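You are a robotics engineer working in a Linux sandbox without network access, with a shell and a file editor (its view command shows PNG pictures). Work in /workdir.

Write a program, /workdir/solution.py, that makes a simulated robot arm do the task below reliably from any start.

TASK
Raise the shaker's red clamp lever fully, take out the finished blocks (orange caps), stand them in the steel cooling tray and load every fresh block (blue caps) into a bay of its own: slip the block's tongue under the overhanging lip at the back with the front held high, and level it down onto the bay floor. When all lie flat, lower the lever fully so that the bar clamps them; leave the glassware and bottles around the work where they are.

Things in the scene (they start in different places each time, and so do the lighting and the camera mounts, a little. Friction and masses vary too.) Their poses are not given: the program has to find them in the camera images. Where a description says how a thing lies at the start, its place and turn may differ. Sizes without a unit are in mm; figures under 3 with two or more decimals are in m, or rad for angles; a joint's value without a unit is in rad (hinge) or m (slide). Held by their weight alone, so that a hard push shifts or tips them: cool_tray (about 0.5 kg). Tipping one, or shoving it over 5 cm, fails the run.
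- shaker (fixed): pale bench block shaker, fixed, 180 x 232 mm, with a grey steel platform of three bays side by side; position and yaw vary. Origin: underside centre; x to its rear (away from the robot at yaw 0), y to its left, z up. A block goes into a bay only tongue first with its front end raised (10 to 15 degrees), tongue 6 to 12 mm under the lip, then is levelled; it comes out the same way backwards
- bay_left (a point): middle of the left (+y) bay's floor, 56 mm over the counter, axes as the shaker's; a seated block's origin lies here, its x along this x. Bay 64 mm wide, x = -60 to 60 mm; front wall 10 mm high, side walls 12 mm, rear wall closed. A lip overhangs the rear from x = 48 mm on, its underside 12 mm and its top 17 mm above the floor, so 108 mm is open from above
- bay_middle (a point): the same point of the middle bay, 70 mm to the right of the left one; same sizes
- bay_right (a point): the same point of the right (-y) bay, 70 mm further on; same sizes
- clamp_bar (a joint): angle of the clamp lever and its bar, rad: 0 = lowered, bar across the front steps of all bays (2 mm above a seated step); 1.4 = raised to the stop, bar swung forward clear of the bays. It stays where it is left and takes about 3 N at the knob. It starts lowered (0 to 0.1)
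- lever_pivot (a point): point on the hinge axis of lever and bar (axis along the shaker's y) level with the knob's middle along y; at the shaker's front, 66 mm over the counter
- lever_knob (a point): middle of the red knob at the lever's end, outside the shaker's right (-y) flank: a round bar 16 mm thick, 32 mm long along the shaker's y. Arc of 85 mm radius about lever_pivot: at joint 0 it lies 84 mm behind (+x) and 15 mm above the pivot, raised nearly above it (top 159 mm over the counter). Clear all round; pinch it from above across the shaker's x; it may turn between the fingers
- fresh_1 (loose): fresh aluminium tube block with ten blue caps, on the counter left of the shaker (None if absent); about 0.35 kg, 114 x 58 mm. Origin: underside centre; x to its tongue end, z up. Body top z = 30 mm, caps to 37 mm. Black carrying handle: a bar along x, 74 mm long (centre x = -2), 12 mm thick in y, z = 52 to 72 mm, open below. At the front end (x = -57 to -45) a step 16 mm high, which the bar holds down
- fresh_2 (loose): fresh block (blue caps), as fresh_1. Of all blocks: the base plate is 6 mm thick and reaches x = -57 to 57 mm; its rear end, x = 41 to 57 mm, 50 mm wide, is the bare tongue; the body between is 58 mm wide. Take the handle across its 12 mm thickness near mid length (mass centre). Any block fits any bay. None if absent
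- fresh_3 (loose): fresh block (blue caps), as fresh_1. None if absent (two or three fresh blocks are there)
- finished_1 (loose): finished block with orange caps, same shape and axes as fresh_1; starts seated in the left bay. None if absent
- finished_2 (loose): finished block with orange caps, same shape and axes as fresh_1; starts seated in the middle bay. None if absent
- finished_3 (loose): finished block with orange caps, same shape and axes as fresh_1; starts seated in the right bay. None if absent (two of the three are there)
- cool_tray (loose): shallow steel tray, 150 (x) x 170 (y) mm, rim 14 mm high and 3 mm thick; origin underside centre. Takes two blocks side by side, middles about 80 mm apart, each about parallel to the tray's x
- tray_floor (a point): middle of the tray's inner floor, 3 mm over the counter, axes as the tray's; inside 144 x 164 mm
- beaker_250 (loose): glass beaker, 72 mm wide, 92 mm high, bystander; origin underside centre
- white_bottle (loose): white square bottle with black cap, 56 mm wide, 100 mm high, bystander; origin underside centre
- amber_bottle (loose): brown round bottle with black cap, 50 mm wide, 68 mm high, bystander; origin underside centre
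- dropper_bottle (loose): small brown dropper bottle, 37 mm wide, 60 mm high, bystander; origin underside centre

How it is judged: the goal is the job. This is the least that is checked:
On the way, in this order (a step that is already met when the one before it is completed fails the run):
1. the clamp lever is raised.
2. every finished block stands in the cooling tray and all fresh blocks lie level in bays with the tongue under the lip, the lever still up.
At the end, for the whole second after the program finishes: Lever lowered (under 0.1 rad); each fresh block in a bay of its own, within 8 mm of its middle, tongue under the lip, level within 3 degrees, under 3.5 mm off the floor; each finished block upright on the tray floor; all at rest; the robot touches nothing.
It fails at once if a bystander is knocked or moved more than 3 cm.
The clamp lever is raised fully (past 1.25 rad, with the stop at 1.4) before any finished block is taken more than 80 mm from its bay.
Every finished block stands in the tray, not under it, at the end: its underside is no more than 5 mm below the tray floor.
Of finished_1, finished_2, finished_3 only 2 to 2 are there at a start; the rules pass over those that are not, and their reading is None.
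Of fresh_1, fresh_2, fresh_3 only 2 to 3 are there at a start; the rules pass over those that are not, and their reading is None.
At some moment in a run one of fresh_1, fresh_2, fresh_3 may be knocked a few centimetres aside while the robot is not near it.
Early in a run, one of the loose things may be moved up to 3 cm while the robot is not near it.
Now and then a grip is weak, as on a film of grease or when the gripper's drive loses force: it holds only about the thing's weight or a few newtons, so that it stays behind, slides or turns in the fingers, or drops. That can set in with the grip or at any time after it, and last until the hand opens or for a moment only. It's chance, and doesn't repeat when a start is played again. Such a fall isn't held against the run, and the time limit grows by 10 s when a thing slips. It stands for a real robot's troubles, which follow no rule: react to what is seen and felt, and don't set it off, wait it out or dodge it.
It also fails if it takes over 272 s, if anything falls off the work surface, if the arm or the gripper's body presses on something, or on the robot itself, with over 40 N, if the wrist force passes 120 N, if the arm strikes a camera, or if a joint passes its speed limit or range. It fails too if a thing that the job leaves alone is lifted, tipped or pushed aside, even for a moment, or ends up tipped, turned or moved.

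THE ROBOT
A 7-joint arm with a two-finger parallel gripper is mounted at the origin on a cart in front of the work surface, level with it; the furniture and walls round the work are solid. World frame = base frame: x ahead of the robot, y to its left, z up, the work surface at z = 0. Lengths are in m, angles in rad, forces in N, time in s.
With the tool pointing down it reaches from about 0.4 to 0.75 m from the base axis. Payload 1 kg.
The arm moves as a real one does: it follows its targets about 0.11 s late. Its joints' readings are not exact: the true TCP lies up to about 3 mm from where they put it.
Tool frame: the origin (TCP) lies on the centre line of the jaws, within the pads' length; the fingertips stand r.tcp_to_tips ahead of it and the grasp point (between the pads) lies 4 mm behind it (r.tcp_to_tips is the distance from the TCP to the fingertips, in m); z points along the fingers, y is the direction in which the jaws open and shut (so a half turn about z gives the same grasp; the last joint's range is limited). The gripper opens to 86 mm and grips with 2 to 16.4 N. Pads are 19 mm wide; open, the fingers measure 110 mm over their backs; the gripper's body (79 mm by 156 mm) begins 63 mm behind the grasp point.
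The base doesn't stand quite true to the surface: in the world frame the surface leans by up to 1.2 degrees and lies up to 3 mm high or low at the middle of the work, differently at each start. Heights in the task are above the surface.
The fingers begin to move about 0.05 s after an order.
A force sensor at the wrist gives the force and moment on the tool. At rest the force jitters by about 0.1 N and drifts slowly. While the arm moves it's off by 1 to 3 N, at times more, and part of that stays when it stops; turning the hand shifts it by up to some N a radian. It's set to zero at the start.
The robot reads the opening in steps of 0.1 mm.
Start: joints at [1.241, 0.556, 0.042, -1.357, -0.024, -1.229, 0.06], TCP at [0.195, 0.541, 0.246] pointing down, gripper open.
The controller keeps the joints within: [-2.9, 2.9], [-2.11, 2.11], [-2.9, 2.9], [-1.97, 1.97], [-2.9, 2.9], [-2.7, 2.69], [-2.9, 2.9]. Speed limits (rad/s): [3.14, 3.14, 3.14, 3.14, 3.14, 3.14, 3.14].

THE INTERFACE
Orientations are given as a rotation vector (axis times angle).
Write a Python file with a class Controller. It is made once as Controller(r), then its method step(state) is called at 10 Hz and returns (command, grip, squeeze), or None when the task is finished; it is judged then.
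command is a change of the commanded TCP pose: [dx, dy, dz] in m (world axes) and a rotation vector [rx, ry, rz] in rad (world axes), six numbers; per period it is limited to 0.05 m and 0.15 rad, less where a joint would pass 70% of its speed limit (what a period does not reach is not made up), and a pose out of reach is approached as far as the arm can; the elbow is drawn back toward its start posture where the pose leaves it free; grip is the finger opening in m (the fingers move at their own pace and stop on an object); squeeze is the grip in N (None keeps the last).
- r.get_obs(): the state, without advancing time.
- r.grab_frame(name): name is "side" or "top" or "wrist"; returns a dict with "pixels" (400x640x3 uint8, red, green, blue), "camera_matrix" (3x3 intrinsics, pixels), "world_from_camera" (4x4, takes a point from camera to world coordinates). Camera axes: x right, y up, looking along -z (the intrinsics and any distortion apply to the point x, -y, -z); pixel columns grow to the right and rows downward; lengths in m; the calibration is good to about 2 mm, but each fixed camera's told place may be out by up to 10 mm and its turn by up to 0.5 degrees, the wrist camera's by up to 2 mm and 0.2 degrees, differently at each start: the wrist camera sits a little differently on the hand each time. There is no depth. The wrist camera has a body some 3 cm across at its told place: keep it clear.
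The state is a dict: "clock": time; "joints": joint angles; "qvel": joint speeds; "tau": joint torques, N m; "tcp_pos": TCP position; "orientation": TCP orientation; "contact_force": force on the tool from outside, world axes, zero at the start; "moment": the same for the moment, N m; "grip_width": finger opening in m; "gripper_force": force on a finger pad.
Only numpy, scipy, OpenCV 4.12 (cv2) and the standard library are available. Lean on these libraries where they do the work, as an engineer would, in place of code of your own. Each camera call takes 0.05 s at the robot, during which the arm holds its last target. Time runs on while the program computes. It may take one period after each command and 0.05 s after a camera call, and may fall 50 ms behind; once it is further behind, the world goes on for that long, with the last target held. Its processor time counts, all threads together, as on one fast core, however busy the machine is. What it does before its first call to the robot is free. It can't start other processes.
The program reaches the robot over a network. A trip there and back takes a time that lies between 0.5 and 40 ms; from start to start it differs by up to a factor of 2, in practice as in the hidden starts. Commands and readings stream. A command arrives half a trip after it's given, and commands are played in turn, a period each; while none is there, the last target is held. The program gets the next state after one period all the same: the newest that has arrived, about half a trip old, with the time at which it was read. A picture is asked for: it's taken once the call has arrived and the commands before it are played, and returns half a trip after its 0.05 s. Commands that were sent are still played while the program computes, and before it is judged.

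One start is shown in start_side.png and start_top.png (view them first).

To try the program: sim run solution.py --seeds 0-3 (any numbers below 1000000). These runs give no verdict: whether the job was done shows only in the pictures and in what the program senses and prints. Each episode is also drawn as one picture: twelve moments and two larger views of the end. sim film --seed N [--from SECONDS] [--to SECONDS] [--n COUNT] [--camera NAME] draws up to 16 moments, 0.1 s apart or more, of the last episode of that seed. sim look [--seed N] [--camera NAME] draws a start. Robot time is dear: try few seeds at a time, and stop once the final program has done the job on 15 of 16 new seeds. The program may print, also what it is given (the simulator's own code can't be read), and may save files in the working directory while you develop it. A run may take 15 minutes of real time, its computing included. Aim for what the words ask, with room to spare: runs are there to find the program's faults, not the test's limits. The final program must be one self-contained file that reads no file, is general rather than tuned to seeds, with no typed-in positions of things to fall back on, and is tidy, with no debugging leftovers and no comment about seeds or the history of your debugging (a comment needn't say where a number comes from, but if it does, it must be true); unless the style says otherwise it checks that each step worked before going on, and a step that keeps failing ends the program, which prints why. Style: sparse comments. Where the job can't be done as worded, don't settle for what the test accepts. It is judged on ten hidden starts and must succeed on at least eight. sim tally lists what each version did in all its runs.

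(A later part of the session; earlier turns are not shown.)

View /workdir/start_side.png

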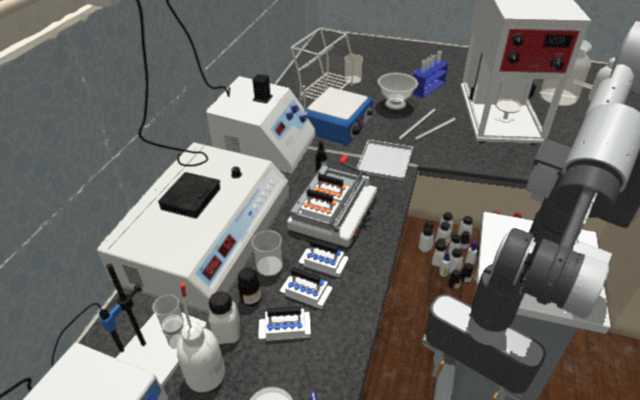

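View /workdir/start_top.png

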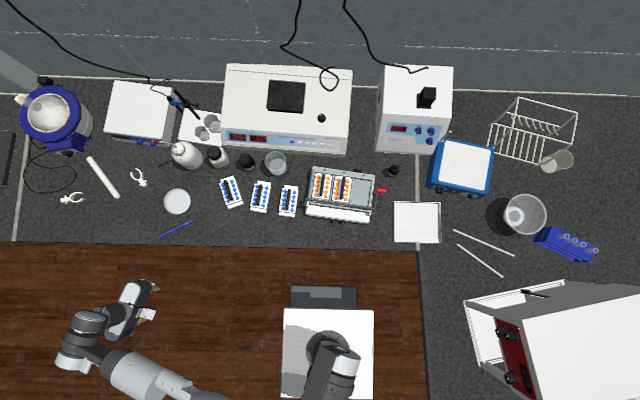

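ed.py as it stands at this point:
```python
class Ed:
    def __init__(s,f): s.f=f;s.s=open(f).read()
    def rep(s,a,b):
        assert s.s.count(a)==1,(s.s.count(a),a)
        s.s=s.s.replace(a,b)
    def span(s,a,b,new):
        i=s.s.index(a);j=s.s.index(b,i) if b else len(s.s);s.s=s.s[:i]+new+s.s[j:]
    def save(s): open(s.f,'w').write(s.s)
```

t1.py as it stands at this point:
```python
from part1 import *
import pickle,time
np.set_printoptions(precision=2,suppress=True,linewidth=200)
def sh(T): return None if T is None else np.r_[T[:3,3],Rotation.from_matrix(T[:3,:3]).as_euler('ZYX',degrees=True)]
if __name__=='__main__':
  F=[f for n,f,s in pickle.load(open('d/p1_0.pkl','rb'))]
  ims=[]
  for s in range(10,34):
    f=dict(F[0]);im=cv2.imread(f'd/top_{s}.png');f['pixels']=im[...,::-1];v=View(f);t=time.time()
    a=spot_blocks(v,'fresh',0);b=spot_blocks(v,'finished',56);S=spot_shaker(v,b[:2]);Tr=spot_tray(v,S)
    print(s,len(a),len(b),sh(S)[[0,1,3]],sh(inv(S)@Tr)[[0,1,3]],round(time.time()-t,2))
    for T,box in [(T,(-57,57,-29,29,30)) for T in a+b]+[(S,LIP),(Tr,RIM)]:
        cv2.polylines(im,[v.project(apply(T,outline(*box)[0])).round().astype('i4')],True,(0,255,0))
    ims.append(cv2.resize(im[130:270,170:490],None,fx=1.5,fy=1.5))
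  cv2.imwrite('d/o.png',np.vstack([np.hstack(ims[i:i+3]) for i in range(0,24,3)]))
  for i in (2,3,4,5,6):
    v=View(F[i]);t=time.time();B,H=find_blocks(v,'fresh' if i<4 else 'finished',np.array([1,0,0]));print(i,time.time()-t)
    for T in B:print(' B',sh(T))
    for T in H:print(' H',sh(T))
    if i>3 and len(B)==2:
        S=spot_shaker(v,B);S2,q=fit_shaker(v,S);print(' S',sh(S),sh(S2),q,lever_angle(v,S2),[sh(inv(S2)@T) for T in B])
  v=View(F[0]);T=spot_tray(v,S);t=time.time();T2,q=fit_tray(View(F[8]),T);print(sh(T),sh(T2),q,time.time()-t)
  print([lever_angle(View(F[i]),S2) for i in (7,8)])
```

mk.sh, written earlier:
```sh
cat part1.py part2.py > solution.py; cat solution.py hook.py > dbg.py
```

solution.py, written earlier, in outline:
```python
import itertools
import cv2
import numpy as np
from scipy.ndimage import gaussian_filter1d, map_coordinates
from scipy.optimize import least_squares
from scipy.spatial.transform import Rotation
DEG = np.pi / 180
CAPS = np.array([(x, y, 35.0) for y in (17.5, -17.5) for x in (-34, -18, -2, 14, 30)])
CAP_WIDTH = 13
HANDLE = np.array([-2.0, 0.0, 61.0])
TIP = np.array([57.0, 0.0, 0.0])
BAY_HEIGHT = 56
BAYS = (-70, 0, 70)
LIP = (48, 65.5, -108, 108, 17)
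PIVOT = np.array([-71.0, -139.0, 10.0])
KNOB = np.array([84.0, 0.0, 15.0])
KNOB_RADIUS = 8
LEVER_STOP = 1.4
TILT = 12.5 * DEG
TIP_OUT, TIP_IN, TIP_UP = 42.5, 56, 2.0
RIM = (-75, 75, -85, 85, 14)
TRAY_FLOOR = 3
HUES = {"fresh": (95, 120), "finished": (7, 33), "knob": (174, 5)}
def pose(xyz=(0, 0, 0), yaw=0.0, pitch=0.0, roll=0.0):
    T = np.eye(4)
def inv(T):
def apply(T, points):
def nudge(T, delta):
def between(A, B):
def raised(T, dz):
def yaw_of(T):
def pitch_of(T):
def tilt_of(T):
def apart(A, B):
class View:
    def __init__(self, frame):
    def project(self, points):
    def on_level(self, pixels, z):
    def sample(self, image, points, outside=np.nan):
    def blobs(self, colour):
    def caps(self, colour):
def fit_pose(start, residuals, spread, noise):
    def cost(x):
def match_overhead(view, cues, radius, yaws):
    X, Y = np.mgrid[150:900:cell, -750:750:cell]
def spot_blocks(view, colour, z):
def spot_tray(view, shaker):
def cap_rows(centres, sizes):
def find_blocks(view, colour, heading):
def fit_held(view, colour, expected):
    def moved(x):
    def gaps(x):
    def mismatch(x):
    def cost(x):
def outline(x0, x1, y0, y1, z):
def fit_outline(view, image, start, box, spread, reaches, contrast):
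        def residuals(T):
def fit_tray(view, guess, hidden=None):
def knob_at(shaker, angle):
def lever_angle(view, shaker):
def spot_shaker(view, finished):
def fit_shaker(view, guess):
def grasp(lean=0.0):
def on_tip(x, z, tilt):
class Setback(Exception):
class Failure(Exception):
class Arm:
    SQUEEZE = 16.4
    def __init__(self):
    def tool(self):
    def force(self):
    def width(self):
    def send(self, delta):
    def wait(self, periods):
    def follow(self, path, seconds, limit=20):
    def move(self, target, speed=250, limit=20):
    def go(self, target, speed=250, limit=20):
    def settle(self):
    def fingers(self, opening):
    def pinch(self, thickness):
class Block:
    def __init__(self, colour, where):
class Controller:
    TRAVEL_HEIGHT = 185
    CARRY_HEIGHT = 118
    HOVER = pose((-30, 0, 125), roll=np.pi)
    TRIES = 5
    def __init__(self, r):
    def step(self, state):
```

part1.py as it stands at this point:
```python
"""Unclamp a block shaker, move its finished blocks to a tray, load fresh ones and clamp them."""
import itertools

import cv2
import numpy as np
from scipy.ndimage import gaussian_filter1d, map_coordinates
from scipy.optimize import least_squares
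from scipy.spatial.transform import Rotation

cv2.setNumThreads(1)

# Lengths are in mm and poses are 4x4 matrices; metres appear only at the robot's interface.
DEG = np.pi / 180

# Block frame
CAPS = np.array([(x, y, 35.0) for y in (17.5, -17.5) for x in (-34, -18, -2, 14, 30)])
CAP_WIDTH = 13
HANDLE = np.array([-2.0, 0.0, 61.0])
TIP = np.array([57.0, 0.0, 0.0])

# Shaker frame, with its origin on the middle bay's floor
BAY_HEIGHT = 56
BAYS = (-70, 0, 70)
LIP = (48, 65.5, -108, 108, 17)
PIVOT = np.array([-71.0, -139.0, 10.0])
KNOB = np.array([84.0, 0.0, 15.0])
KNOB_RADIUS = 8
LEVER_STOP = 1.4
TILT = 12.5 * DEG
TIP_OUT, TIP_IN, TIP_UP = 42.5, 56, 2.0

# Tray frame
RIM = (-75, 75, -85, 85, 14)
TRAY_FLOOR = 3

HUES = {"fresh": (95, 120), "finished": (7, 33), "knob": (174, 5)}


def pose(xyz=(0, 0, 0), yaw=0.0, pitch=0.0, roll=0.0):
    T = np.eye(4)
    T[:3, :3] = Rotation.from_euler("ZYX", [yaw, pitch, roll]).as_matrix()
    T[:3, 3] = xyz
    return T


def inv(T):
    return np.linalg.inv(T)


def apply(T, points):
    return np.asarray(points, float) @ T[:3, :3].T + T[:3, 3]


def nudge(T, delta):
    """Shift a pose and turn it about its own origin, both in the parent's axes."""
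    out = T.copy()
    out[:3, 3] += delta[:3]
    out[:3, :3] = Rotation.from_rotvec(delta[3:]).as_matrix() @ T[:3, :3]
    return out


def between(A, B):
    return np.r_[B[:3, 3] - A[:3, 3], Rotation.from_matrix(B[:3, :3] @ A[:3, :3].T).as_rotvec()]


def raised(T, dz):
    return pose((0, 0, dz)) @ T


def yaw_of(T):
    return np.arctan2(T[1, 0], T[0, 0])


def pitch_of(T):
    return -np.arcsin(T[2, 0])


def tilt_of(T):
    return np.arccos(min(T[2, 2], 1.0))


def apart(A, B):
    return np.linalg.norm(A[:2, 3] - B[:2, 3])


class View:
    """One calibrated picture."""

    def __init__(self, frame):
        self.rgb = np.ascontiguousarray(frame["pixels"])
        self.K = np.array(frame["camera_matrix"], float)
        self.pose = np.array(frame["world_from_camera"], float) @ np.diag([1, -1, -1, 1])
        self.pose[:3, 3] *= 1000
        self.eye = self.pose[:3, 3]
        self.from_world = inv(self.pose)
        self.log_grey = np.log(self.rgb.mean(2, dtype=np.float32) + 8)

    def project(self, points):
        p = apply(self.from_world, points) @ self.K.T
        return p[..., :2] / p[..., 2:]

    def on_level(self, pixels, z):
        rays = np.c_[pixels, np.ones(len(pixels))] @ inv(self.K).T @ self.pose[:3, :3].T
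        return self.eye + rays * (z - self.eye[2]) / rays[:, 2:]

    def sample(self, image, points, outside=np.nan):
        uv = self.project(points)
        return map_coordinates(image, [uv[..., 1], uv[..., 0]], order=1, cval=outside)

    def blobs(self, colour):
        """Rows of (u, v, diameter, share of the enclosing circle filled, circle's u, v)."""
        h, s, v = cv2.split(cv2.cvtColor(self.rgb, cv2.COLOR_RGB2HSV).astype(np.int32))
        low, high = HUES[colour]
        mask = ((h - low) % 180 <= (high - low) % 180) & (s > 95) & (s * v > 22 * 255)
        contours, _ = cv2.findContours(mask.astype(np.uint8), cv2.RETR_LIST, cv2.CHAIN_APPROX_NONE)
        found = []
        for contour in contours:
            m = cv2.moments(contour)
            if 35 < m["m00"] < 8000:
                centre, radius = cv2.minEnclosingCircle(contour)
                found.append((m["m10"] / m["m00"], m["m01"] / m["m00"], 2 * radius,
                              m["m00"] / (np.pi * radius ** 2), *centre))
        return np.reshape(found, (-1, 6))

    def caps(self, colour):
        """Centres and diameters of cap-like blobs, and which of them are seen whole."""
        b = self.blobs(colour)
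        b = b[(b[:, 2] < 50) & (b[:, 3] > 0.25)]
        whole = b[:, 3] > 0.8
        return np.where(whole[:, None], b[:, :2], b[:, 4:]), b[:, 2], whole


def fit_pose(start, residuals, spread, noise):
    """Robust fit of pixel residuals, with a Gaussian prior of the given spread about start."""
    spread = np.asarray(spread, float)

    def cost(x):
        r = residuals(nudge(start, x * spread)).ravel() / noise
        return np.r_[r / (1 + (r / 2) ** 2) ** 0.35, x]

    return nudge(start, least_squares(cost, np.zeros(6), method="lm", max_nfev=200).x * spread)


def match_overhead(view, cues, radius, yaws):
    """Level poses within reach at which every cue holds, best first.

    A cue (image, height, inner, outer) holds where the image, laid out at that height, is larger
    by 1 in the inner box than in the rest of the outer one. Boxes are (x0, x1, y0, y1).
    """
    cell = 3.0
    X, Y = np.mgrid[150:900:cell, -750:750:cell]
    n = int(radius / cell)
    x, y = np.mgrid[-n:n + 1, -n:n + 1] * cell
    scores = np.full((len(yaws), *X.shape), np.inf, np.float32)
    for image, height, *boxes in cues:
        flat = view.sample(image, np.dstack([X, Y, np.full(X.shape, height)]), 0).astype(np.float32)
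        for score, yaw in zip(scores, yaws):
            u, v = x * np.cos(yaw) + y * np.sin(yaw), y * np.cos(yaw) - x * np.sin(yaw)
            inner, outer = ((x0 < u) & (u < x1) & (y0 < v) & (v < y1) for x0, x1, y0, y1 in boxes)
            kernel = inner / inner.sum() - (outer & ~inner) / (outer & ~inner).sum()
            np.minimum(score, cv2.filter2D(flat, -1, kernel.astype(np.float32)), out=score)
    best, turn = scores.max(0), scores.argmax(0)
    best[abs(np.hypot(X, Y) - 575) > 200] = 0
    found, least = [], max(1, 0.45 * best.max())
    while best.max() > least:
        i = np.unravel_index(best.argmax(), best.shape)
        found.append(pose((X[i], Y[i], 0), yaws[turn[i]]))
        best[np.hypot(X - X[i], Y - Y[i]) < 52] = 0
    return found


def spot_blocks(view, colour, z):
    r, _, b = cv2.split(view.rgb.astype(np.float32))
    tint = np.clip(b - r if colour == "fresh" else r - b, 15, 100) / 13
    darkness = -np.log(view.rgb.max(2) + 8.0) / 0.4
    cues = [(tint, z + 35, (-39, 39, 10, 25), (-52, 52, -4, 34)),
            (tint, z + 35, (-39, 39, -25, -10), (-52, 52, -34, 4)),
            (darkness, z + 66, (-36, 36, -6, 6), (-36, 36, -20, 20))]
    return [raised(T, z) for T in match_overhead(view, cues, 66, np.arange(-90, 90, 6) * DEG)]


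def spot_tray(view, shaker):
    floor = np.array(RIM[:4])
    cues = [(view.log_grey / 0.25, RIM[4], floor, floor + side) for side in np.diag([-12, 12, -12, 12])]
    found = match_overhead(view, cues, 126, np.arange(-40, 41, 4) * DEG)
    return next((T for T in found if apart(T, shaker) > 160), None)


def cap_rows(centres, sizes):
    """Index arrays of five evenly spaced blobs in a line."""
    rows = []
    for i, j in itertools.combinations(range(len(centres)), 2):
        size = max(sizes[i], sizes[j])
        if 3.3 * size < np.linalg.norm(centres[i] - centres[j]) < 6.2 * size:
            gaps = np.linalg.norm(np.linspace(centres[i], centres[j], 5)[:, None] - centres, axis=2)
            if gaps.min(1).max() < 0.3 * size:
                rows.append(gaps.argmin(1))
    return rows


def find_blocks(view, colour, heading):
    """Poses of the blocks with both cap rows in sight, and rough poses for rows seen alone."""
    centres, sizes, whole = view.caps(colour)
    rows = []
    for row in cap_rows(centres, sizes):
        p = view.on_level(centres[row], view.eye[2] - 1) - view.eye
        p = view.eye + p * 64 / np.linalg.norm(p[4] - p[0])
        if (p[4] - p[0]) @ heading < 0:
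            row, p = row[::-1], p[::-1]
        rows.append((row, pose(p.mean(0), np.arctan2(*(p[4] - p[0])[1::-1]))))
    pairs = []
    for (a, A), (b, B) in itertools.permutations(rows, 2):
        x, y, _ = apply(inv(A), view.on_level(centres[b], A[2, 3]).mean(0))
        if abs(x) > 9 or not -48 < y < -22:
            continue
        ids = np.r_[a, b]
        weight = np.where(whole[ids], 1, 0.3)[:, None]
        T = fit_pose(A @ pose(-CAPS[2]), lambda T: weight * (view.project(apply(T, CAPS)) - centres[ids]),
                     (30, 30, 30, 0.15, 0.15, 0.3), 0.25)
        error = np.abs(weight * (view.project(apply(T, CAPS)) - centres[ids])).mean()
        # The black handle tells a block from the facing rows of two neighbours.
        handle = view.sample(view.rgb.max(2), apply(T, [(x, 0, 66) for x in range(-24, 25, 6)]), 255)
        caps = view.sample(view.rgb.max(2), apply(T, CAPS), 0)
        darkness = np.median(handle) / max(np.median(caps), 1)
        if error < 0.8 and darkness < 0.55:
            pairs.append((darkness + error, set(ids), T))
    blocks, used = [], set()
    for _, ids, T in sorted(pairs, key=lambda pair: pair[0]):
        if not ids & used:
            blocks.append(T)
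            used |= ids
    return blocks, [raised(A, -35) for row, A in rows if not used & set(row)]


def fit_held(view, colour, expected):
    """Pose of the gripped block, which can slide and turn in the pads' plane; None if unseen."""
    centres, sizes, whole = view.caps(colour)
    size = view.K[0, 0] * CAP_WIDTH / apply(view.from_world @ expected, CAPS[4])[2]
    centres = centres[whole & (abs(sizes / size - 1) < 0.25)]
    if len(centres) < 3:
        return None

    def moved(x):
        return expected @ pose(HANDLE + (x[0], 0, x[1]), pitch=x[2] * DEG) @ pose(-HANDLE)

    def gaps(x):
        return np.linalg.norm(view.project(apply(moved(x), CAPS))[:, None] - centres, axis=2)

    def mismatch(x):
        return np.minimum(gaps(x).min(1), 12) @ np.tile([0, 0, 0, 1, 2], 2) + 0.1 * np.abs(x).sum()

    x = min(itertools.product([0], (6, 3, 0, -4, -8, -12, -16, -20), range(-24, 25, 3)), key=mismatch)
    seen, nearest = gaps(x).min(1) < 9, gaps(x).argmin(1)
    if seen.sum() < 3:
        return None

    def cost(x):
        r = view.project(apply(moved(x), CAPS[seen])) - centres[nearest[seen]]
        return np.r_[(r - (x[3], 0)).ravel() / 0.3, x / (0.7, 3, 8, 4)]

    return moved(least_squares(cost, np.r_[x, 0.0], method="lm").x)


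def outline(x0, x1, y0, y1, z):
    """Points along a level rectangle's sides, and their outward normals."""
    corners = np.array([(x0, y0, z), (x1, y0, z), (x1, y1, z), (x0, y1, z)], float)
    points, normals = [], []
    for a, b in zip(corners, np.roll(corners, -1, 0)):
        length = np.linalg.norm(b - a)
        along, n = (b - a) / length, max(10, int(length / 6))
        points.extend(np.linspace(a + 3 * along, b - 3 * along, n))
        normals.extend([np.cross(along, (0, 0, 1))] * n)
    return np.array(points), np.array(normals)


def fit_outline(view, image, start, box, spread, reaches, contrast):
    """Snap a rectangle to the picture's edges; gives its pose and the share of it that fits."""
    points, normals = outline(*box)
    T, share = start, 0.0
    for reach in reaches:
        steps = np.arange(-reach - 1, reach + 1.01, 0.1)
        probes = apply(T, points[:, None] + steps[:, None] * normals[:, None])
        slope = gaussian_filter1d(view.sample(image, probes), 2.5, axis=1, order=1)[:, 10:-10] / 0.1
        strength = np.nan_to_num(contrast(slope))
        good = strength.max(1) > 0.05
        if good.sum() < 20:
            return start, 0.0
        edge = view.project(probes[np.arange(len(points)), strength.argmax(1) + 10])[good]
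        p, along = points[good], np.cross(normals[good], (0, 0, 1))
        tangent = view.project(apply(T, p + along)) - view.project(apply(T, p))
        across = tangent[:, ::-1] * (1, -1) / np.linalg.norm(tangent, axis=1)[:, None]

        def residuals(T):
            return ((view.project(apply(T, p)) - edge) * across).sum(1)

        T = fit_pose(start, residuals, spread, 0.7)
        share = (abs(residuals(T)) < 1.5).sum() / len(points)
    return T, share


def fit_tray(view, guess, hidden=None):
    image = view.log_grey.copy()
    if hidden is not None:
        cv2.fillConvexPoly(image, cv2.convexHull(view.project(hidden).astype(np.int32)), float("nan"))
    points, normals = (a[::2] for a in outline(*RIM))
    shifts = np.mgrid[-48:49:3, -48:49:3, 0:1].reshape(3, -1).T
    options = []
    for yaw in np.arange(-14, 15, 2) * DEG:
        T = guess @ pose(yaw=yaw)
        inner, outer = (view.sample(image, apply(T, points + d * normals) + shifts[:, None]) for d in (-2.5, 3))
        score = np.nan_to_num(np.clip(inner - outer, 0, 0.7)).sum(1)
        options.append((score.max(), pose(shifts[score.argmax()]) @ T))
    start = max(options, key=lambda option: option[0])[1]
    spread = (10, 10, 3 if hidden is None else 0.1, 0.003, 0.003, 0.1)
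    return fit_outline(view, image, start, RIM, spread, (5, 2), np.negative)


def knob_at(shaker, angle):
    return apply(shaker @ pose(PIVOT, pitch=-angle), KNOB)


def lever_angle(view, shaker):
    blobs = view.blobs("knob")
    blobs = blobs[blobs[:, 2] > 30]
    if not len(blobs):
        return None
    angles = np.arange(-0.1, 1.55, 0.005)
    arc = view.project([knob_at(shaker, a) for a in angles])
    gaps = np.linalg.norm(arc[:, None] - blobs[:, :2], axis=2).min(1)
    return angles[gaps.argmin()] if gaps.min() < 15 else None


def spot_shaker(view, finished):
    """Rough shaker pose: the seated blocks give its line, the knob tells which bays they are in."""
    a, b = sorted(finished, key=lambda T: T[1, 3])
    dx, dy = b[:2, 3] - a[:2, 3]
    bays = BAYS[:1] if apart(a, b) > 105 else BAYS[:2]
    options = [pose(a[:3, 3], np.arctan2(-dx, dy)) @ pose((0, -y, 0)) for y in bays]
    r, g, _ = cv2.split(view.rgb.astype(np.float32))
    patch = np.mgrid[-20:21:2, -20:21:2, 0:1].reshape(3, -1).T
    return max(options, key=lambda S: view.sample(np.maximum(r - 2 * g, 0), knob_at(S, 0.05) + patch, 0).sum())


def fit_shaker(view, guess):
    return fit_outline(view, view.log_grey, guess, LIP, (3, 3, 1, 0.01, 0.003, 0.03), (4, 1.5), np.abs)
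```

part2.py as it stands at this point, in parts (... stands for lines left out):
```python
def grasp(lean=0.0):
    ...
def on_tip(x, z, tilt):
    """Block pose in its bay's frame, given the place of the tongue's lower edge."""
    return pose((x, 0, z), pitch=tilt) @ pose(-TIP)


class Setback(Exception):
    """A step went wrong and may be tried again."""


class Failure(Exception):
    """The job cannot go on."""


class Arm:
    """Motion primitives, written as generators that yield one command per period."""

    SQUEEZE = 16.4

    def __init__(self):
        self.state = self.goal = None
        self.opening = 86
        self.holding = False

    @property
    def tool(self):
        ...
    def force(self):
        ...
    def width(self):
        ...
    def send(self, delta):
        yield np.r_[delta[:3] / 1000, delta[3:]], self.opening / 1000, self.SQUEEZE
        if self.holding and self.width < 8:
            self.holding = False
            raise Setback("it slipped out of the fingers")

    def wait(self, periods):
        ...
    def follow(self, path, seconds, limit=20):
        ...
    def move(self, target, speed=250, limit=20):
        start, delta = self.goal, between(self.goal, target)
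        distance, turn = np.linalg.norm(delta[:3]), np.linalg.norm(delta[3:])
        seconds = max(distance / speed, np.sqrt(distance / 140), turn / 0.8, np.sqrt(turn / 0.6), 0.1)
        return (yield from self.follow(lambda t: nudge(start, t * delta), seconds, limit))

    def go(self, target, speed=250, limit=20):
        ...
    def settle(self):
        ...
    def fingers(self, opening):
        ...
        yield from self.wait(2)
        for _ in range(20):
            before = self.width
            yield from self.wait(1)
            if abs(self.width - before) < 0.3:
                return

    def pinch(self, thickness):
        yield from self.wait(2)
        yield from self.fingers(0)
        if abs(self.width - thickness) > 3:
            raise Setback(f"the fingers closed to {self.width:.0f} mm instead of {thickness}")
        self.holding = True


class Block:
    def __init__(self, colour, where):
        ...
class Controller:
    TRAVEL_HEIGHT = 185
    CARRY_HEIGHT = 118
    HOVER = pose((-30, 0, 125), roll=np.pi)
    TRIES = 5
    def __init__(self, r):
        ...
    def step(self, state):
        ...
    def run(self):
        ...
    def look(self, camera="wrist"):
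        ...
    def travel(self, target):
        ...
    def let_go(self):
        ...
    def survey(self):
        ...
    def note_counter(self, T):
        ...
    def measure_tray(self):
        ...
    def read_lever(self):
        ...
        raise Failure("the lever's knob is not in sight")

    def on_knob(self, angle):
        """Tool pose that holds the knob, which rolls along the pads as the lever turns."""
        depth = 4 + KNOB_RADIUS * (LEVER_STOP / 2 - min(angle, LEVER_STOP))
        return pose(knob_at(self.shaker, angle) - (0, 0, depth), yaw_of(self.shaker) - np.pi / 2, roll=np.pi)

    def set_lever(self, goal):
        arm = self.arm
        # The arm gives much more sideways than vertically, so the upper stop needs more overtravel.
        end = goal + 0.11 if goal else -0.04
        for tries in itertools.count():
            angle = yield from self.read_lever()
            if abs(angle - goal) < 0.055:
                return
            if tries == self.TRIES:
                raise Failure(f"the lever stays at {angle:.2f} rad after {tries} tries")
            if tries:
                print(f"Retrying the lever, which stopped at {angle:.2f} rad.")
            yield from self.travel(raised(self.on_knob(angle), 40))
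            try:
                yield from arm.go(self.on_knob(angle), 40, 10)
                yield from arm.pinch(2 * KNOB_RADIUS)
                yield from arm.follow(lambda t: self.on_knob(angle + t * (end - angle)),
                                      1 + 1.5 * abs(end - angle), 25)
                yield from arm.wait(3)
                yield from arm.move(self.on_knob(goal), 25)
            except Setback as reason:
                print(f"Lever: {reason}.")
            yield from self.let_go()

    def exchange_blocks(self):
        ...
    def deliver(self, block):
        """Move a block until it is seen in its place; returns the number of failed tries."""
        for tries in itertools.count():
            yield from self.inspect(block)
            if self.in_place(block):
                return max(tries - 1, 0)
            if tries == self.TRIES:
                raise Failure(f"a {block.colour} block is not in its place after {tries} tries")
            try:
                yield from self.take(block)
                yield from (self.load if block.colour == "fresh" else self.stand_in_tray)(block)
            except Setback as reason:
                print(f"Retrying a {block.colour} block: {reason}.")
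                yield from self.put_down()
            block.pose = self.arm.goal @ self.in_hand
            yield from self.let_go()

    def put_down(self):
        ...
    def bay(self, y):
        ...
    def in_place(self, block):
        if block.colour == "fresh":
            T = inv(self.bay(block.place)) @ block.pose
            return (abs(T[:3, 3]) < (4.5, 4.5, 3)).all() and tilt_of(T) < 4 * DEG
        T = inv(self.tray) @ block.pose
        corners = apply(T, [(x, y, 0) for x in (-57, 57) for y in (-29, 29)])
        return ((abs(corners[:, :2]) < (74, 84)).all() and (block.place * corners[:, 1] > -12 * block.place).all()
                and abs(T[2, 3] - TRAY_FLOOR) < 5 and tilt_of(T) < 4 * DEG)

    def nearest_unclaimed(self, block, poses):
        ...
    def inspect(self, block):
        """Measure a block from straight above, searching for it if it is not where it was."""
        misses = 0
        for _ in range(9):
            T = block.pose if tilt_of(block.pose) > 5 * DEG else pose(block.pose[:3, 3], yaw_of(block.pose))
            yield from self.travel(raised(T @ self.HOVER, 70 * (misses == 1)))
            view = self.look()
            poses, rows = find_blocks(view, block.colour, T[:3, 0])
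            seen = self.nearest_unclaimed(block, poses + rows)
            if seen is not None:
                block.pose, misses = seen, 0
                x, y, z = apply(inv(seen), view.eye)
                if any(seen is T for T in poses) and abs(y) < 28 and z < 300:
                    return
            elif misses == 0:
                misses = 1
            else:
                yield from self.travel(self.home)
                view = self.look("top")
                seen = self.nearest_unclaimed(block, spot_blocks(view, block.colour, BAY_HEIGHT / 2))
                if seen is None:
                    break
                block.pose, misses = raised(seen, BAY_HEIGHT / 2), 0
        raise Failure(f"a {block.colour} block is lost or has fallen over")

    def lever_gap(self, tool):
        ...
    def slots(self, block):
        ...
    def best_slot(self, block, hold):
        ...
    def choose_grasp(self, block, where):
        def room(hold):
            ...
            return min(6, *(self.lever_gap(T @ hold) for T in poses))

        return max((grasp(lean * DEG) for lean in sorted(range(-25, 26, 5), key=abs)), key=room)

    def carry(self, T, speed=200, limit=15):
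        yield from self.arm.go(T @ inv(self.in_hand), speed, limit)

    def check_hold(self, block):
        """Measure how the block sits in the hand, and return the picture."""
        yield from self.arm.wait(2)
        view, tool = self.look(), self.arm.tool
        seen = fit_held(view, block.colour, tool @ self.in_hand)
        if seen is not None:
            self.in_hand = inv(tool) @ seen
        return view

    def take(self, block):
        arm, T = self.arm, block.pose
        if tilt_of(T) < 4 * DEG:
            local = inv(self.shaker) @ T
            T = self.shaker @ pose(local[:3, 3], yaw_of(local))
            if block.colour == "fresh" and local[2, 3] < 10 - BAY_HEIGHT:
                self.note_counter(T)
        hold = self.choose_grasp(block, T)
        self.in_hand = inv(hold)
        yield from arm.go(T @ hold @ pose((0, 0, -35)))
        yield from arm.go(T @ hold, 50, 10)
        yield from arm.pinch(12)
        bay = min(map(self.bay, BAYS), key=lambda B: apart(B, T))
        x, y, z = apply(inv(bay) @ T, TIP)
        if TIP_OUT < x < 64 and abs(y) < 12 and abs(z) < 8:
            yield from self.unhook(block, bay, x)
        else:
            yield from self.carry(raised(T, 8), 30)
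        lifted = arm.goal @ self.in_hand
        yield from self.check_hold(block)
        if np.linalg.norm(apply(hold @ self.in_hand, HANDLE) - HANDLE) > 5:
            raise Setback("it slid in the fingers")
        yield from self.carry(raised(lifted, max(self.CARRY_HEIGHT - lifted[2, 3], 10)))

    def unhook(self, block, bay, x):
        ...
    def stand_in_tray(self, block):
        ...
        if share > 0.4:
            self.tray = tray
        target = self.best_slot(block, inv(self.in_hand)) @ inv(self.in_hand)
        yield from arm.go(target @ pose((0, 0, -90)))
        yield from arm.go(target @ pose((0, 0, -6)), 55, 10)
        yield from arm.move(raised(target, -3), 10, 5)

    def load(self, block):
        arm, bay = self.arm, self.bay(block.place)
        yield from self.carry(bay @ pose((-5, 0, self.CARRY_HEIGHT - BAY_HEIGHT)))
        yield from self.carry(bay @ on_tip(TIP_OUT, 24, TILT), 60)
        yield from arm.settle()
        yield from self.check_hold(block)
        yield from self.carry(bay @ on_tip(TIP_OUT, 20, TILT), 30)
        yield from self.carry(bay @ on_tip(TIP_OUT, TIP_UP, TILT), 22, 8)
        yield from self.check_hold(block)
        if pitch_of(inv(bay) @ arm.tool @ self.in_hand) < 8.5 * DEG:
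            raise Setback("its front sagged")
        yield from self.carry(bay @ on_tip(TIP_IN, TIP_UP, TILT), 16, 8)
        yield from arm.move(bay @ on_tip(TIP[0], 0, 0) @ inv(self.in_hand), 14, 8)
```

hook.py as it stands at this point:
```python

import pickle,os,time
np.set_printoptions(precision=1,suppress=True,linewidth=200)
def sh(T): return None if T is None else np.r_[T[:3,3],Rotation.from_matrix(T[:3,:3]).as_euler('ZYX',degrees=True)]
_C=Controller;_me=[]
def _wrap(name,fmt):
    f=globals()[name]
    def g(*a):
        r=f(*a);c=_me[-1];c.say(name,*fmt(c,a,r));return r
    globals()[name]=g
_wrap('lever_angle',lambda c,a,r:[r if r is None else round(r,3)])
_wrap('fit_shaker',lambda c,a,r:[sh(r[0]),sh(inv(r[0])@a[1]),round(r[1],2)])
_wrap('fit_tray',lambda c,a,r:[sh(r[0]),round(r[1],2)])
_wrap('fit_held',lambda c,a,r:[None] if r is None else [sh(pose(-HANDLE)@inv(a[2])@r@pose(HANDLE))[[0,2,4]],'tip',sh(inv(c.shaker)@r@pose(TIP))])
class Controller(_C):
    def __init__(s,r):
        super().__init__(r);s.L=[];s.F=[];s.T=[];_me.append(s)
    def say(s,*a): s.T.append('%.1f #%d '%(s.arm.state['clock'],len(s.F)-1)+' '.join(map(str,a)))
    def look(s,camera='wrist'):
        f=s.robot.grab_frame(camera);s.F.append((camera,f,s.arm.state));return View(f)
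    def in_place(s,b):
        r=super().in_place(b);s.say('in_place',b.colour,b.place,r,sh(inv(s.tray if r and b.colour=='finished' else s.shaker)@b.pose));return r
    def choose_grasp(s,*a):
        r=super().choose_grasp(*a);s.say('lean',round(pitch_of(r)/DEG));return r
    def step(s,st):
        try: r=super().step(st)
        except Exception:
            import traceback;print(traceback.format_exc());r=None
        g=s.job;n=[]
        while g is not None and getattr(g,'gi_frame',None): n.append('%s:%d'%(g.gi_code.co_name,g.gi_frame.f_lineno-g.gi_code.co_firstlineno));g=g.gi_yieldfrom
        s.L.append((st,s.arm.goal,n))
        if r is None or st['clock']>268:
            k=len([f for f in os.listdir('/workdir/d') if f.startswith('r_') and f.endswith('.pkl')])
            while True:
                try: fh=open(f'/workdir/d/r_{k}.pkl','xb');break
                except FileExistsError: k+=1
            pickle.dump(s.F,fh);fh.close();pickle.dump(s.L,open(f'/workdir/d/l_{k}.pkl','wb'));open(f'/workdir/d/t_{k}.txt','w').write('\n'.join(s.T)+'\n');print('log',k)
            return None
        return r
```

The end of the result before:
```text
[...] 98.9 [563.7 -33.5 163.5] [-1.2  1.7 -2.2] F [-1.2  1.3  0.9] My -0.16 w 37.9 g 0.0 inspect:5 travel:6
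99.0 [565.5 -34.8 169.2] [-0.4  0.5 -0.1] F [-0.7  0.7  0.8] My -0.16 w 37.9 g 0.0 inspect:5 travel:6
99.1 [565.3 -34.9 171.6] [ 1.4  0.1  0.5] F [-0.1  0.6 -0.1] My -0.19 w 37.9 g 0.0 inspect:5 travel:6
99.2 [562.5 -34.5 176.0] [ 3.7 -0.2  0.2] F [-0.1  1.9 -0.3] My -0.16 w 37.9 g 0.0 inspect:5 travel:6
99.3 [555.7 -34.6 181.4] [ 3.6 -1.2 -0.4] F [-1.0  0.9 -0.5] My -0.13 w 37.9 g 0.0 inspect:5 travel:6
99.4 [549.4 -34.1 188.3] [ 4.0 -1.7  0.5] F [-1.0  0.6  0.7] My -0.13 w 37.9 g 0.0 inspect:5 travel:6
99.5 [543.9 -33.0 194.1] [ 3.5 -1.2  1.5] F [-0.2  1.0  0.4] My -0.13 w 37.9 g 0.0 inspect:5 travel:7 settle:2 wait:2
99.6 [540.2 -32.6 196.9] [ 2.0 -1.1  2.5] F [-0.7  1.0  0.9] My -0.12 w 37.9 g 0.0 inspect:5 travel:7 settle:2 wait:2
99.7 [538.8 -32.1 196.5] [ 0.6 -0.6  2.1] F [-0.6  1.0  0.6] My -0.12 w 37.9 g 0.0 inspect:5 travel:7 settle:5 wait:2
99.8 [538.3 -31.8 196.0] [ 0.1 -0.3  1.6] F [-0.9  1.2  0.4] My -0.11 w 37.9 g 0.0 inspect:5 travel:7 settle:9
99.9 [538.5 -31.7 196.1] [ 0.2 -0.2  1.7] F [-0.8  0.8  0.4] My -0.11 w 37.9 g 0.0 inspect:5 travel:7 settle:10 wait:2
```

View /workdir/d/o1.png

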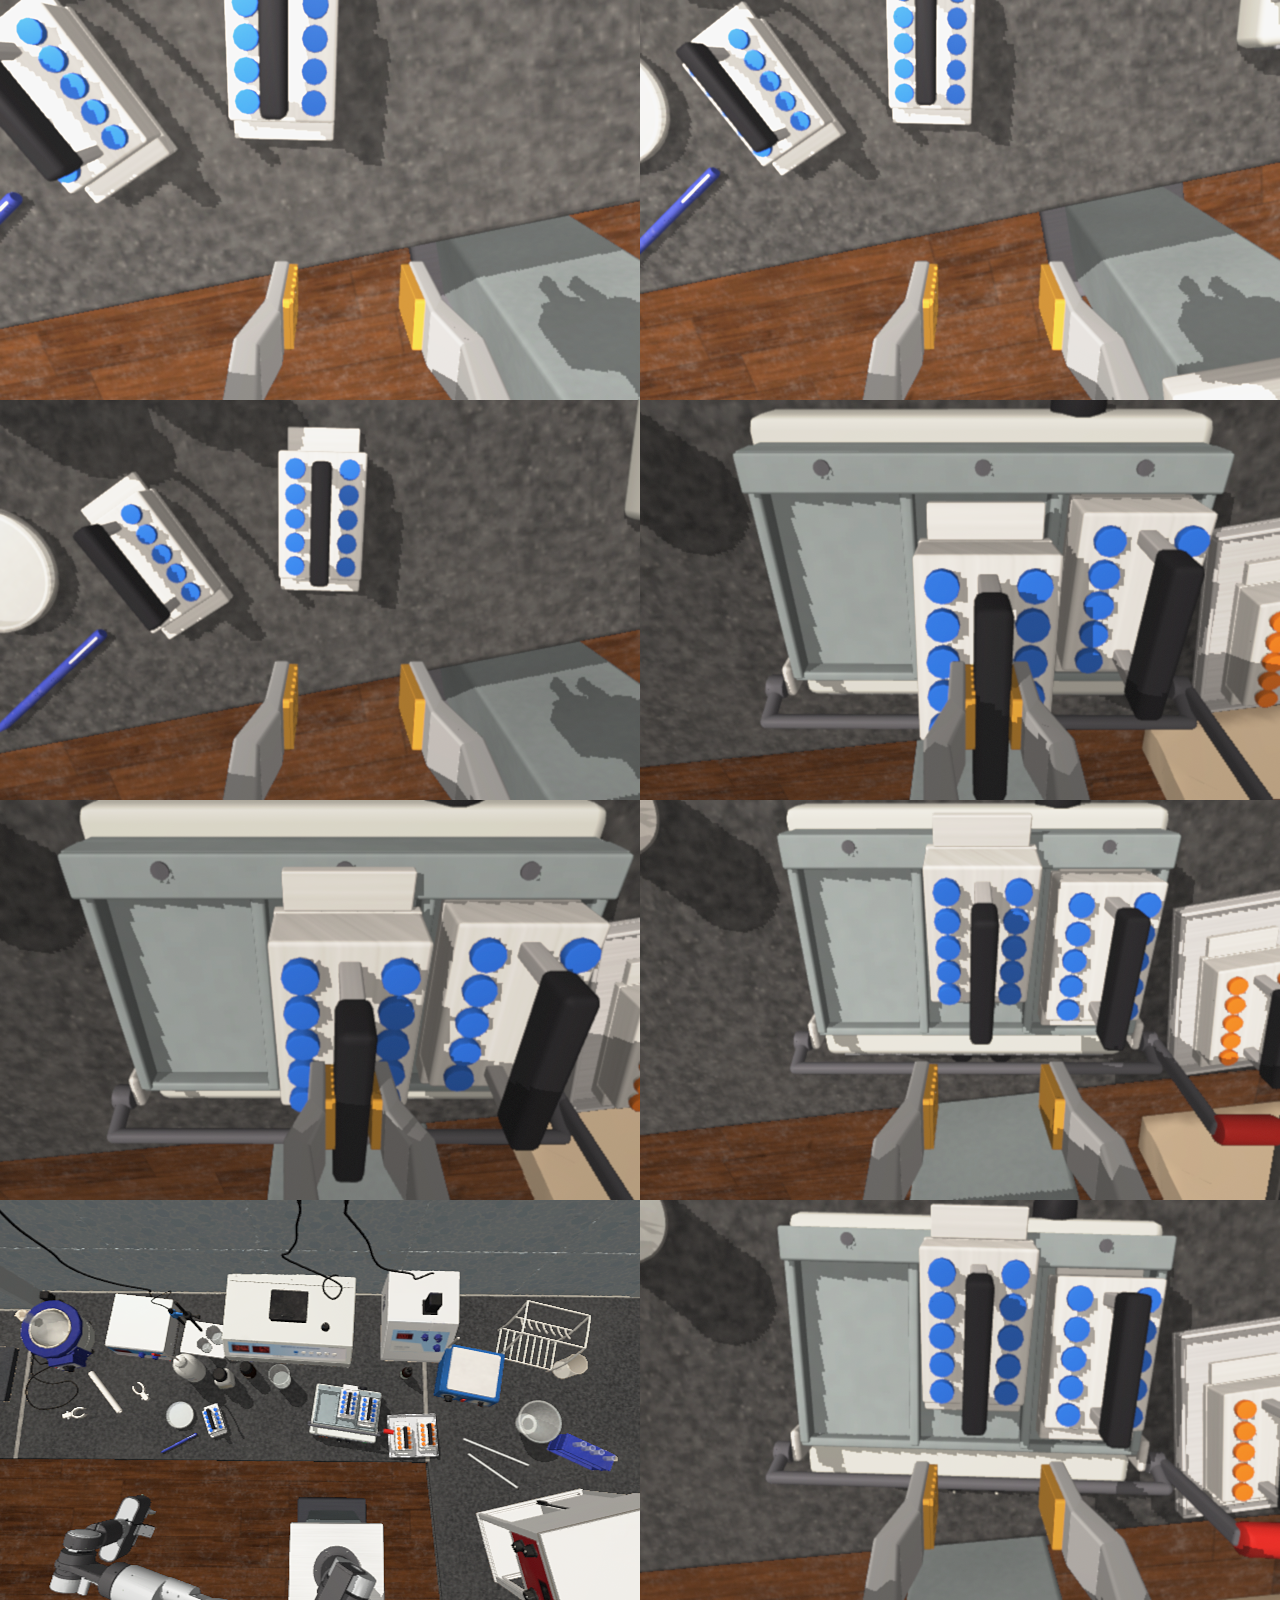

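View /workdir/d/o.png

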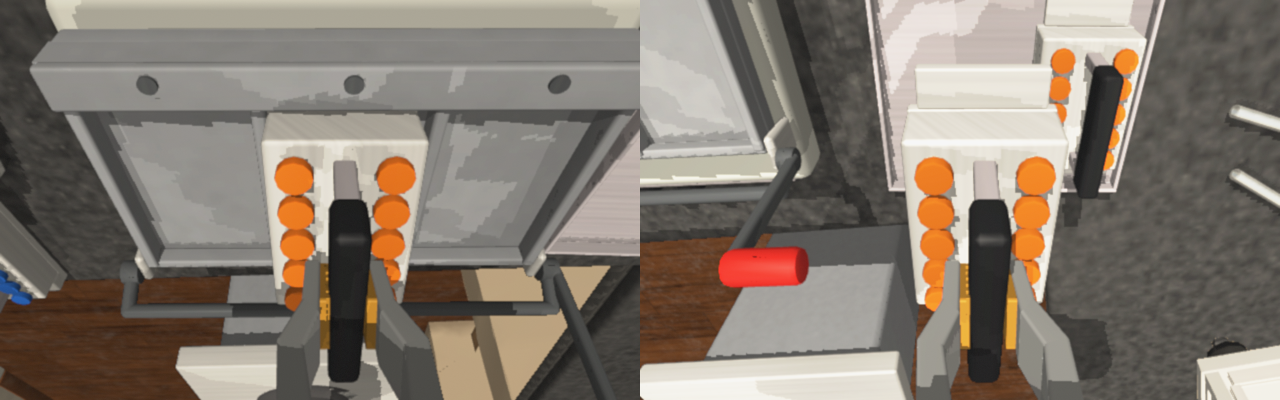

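```bash
cd /workdir; python3 - <<'E'
from ed import Ed
e=Ed('part1.py')
e.span("    def blobs(self","def fit_pose",'''    def blobs(self, colour):
        h, s, v = cv2.split(cv2.cvtColor(self.rgb, cv2.COLOR_RGB2HSV).astype(np.int32))
        low, high = HUES[colour]
        mask = ((h - low) % 180 <= (high - low) % 180) & (s > 95) & (s * v > 22 * 255)
        contours, _ = cv2.findContours(mask.astype(np.uint8), cv2.RETR_LIST, cv2.CHAIN_APPROX_NONE)
        return [c for c in contours if 35 < -cv2.contourArea(c, oriented=True) < 9000]

    def caps(self, colour):
        """Centres and diameters of cap-like blobs, and which of them are seen whole."""
        found = []
        for blob in self.blobs(colour):
            centre, radius = cv2.minEnclosingCircle(blob)
            fill = cv2.contourArea(blob) / (np.pi * radius ** 2)
            if fill > 0.8:
                found.append((*centroid(blob), 2 * radius, True))
            elif radius > 15 and len(discs := split_discs(blob)) > 1:
                found.extend((*disc, True) for disc in discs)
            elif fill > 0.25 and radius < 25:
                found.append((*centre, 2 * radius, False))
        found = np.reshape(found, (-1, 4))
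        return found[:, :2], found[:, 2], found[:, 3] > 0


def centroid(shape):
    m = cv2.moments(shape)
    return np.array([m["m10"], m["m01"]]) / m["m00"]


def split_discs(blob):
    """(u, v, diameter) of each disc in a chain of caps that overlap when seen at a slant."""
    u, v, w, h = cv2.boundingRect(blob)
    mask = cv2.drawContours(np.zeros((h + 2, w + 2), np.uint8), [blob], 0, 1, -1, offset=(1 - u, 1 - v))
    depth = cv2.distanceTransform(mask, cv2.DIST_L2, cv2.DIST_MASK_PRECISE)
    summits = np.maximum(depth - cv2.dilate(depth, np.ones((17, 17))) + 1.5, 0) * (depth > 0.7 * depth.max())
    count, labels = cv2.connectedComponents((summits > 0).astype(np.uint8))
    return [(*(centroid(summits * (labels == i)) + (u - 1, v - 1)), 2 * depth[labels == i].max())
            for i in range(1, count) if summits[labels == i].max() > 1.4]


''')
e.rep('''    blobs = view.blobs("knob")
    blobs = blobs[blobs[:, 2] > 30]
    if not len(blobs):''','''    blobs = [centroid(blob) for blob in view.blobs("knob") if cv2.contourArea(blob) > 400]
    if not blobs:''')
e.rep("blobs[:, :2], axis=2)","blobs, axis=2)")
e.rep("range(-24, 25, 3)","range(-30, 31, 3)")
e.rep('''        share = (abs(residuals(T)) < 1.5).sum() / len(points)''','''        good[good] = abs(residuals(T)) < 1.5
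        share = min(good[abs(normals[:, axis]) > 0.5].mean() for axis in (0, 1))''')
e.rep("gives its pose and the share of it that fits.","gives its pose and the worse pair of sides' support.")
e.rep("Snap a rectangle to the picture's edges","Snap a rectangle to image edges")
e.rep("good[good] =","good[good.copy()] =")
e.save()
e=Ed('part2.py')
e.rep('''    SQUEEZE = 16.4

''','')
e.rep("self.opening = 86\n","self.opening, self.squeeze = 86, 16.4\n")
e.rep("self.SQUEEZE","self.squeeze")
e.rep('''    def pinch(self, thickness):
''','''    def pinch(self, thickness, squeeze):
        self.squeeze = squeeze
''')
e.rep("arm.pinch(12)","arm.pinch(12, 16.4)");e.rep("arm.pinch(2 * KNOB_RADIUS)","arm.pinch(2 * KNOB_RADIUS, 10)")
e.rep("turn / 0.8","turn / 0.9")
e.rep("4 + KNOB_RADIUS * (LEVER_STOP / 2 - min(angle, LEVER_STOP))","np.interp(angle, (0, 0.7), (9, 5))")
e.rep("as the lever turns","while the lever is low")
e.rep('''        # The arm gives much more sideways than vertically, so the upper stop needs more overtravel.
        end = goal + 0.11 if goal else -0.04
''','''''')
e.span('''                yield from arm.go(self.on_knob(angle), 40, 10)''','''            except Setback as reason:
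                print(f"Lever''','''                yield from self.swing(angle, goal)
''')
e.rep('''    def set_lever(self, goal):
        arm = self.arm
''','''    def swing(self, start, goal):
        arm, way = self.arm, np.sign(goal - start)

        def path(t):
            # The arm gives sideways under the lever's drag, so the target runs ahead along x.
            angle = start + t * (goal + 0.03 * way - start)
            lead = -5 * way * np.sin(angle) * min(1, 15 * t)
            return pose(lead * self.shaker[:3, 0]) @ self.on_knob(angle)

        yield from arm.go(self.on_knob(start), 40, 10)
        yield from arm.pinch(2 * KNOB_RADIUS, 10)
        if (yield from arm.follow(path, 1 + 1.5 * abs(goal - start))):
            raise Setback("it met resistance")
        yield from arm.wait(3)
        yield from arm.move(self.on_knob(goal), 25)

    def set_lever(self, goal):
''')
e.rep('''        return ((abs(corners[:, :2]) < (74, 84)).all() and (block.place * corners[:, 1] > -12 * block.place).all()
''','''        leaves_room = block.place > 0 or corners[:, 1].max() < -8
        return ((abs(corners[:, :2]) < (74, 84)).all() and leaves_room
''')
e.rep("raised(T @ self.HOVER, 70 * (misses == 1))","T @ pose(misses * np.array([45, 0, 90])) @ self.HOVER")
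e.span("    def check_hold","    def take",'''    def check_hold(self, block):
        """Measure how the block sits in the hand, and return the picture."""
        for _ in range(2):
            yield from self.arm.wait(2)
            view, tool = self.look(), self.arm.tool
            seen = fit_held(view, block.colour, tool @ self.in_hand)
            if seen is not None:
                self.in_hand = inv(tool) @ seen
                return view
        raise Setback("it cannot be made out in the fingers")

''')
e.span("    def load(",None,'''    def load(self, block):
        arm, bay = self.arm, self.bay(block.place)

        def tilt():
            return pitch_of(inv(bay) @ arm.goal @ self.in_hand)

        yield from self.carry(bay @ pose((-5, 0, self.CARRY_HEIGHT - BAY_HEIGHT)))
        for _ in range(2):
            yield from self.carry(bay @ on_tip(TIP_OUT, 24, TILT), 60)
            yield from arm.settle()
            yield from self.check_hold(block)
            if abs(tilt() - TILT) < 2 * DEG:
                break
        else:
            # A block that turns in the fingers is rested in the bay's mouth to be gripped afresh.
            yield from self.carry(bay @ on_tip(TIP_OUT + 1, 20, tilt()), 30)
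            raise Setback("it turns in the fingers")
        yield from self.carry(bay @ on_tip(TIP_OUT, 20, TILT), 30)
        yield from self.carry(bay @ on_tip(TIP_OUT, TIP_UP, TILT), 22, 8)
        yield from self.check_hold(block)
        if tilt() < 8.5 * DEG:
            raise Setback("its front sagged")
        yield from self.carry(bay @ on_tip(TIP_IN, TIP_UP, TILT), 16, 8)
        yield from arm.move(bay @ on_tip(TIP[0], 0, 0) @ inv(self.in_hand), 14, 8)
''')
e.save()
E
sh mk.sh; cat > t2.py <<'E'
from t1 import *
from solution import *
A=Arm()
for k,i,col,lean in [(3,14,'finished',20),(3,15,'finished',20),(3,16,'finished',20),(1,14,'finished',15),(1,16,'finished',15),(4,29,'fresh',0),(4,30,'fresh',0),(4,14,'finished',-20),(4,15,'finished',-20),(4,16,'finished',-20),(4,19,'fresh',0)]:
    n,f,st=pickle.load(open(f'd/r_{k}.pkl','rb'))[i];A.state=st;E=A.tool@inv(grasp(lean*DEG));t=time.time();r=fit_held(View(f),col,E)
    print(k,i,None if r is None else sh(pose(-HANDLE)@inv(E)@r@pose(HANDLE)),time.time()-t)
F=pickle.load(open('d/r_4.pkl','rb'))
for i in (31,32,34): print([[sh(T) for T in x] for x in find_blocks(View(F[i][1]),'fresh',np.array([1,0,0]))])
E
python3 t2.py
```

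```text
3 14 [ 0.42 -0.   -1.04 -0.   -0.51 -0.  ] 0.02869105339050293
3 15 [ 0.27  0.   -1.23 -0.   -0.58 -0.  ] 0.02180337905883789
3 16 [ 0.34  0.   -0.94  0.   -0.86 -0.  ] 0.02088475227355957
1 14 [-1.29 -0.    0.46 -0.   -3.    0.  ] 0.020021677017211914
1 16 [-0.81 -0.    0.02 -0.   -3.13  0.  ] 0.0218505859375
4 29 [-0.66  0.   -1.59  0.   -3.38 -0.  ] 0.019509077072143555
4 30 [  0.19   0.    -1.74   0.   -20.22   0.  ] 0.02071404457092285
4 14 [-0.03 -0.    2.61 -0.    3.68  0.  ] 0.020476102828979492
4 15 [-0.16 -0.    2.27  0.    2.33  0.  ] 0.019784927368164062
4 16 [-0.16  0.    2.82  0.    3.99  0.  ] 0.020153522491455078
4 19 [-0.87  0.    1.1  -0.   -0.07 -0.  ] 0.0199282169342041
[[array([565.17, -36.39,  65.63,  -7.51, -12.59,  -0.45]), array([ 546.92, -104.62,   70.57,   -5.6 ,   -7.34,   -5.76])], []]
[[array([565.24, -37.24,  65.36,  -7.51, -12.45,  -0.8 ]), array([ 538.04, -105.06,   56.56,   -7.39,   -1.48,   -1.12])], []]
[[array([564.58, -36.33,  65.91,  -7.44, -12.58,  -0.78]), array([ 540.28, -106.69,   63.15,   -6.13,   -5.69,   -6.81])], []]
```

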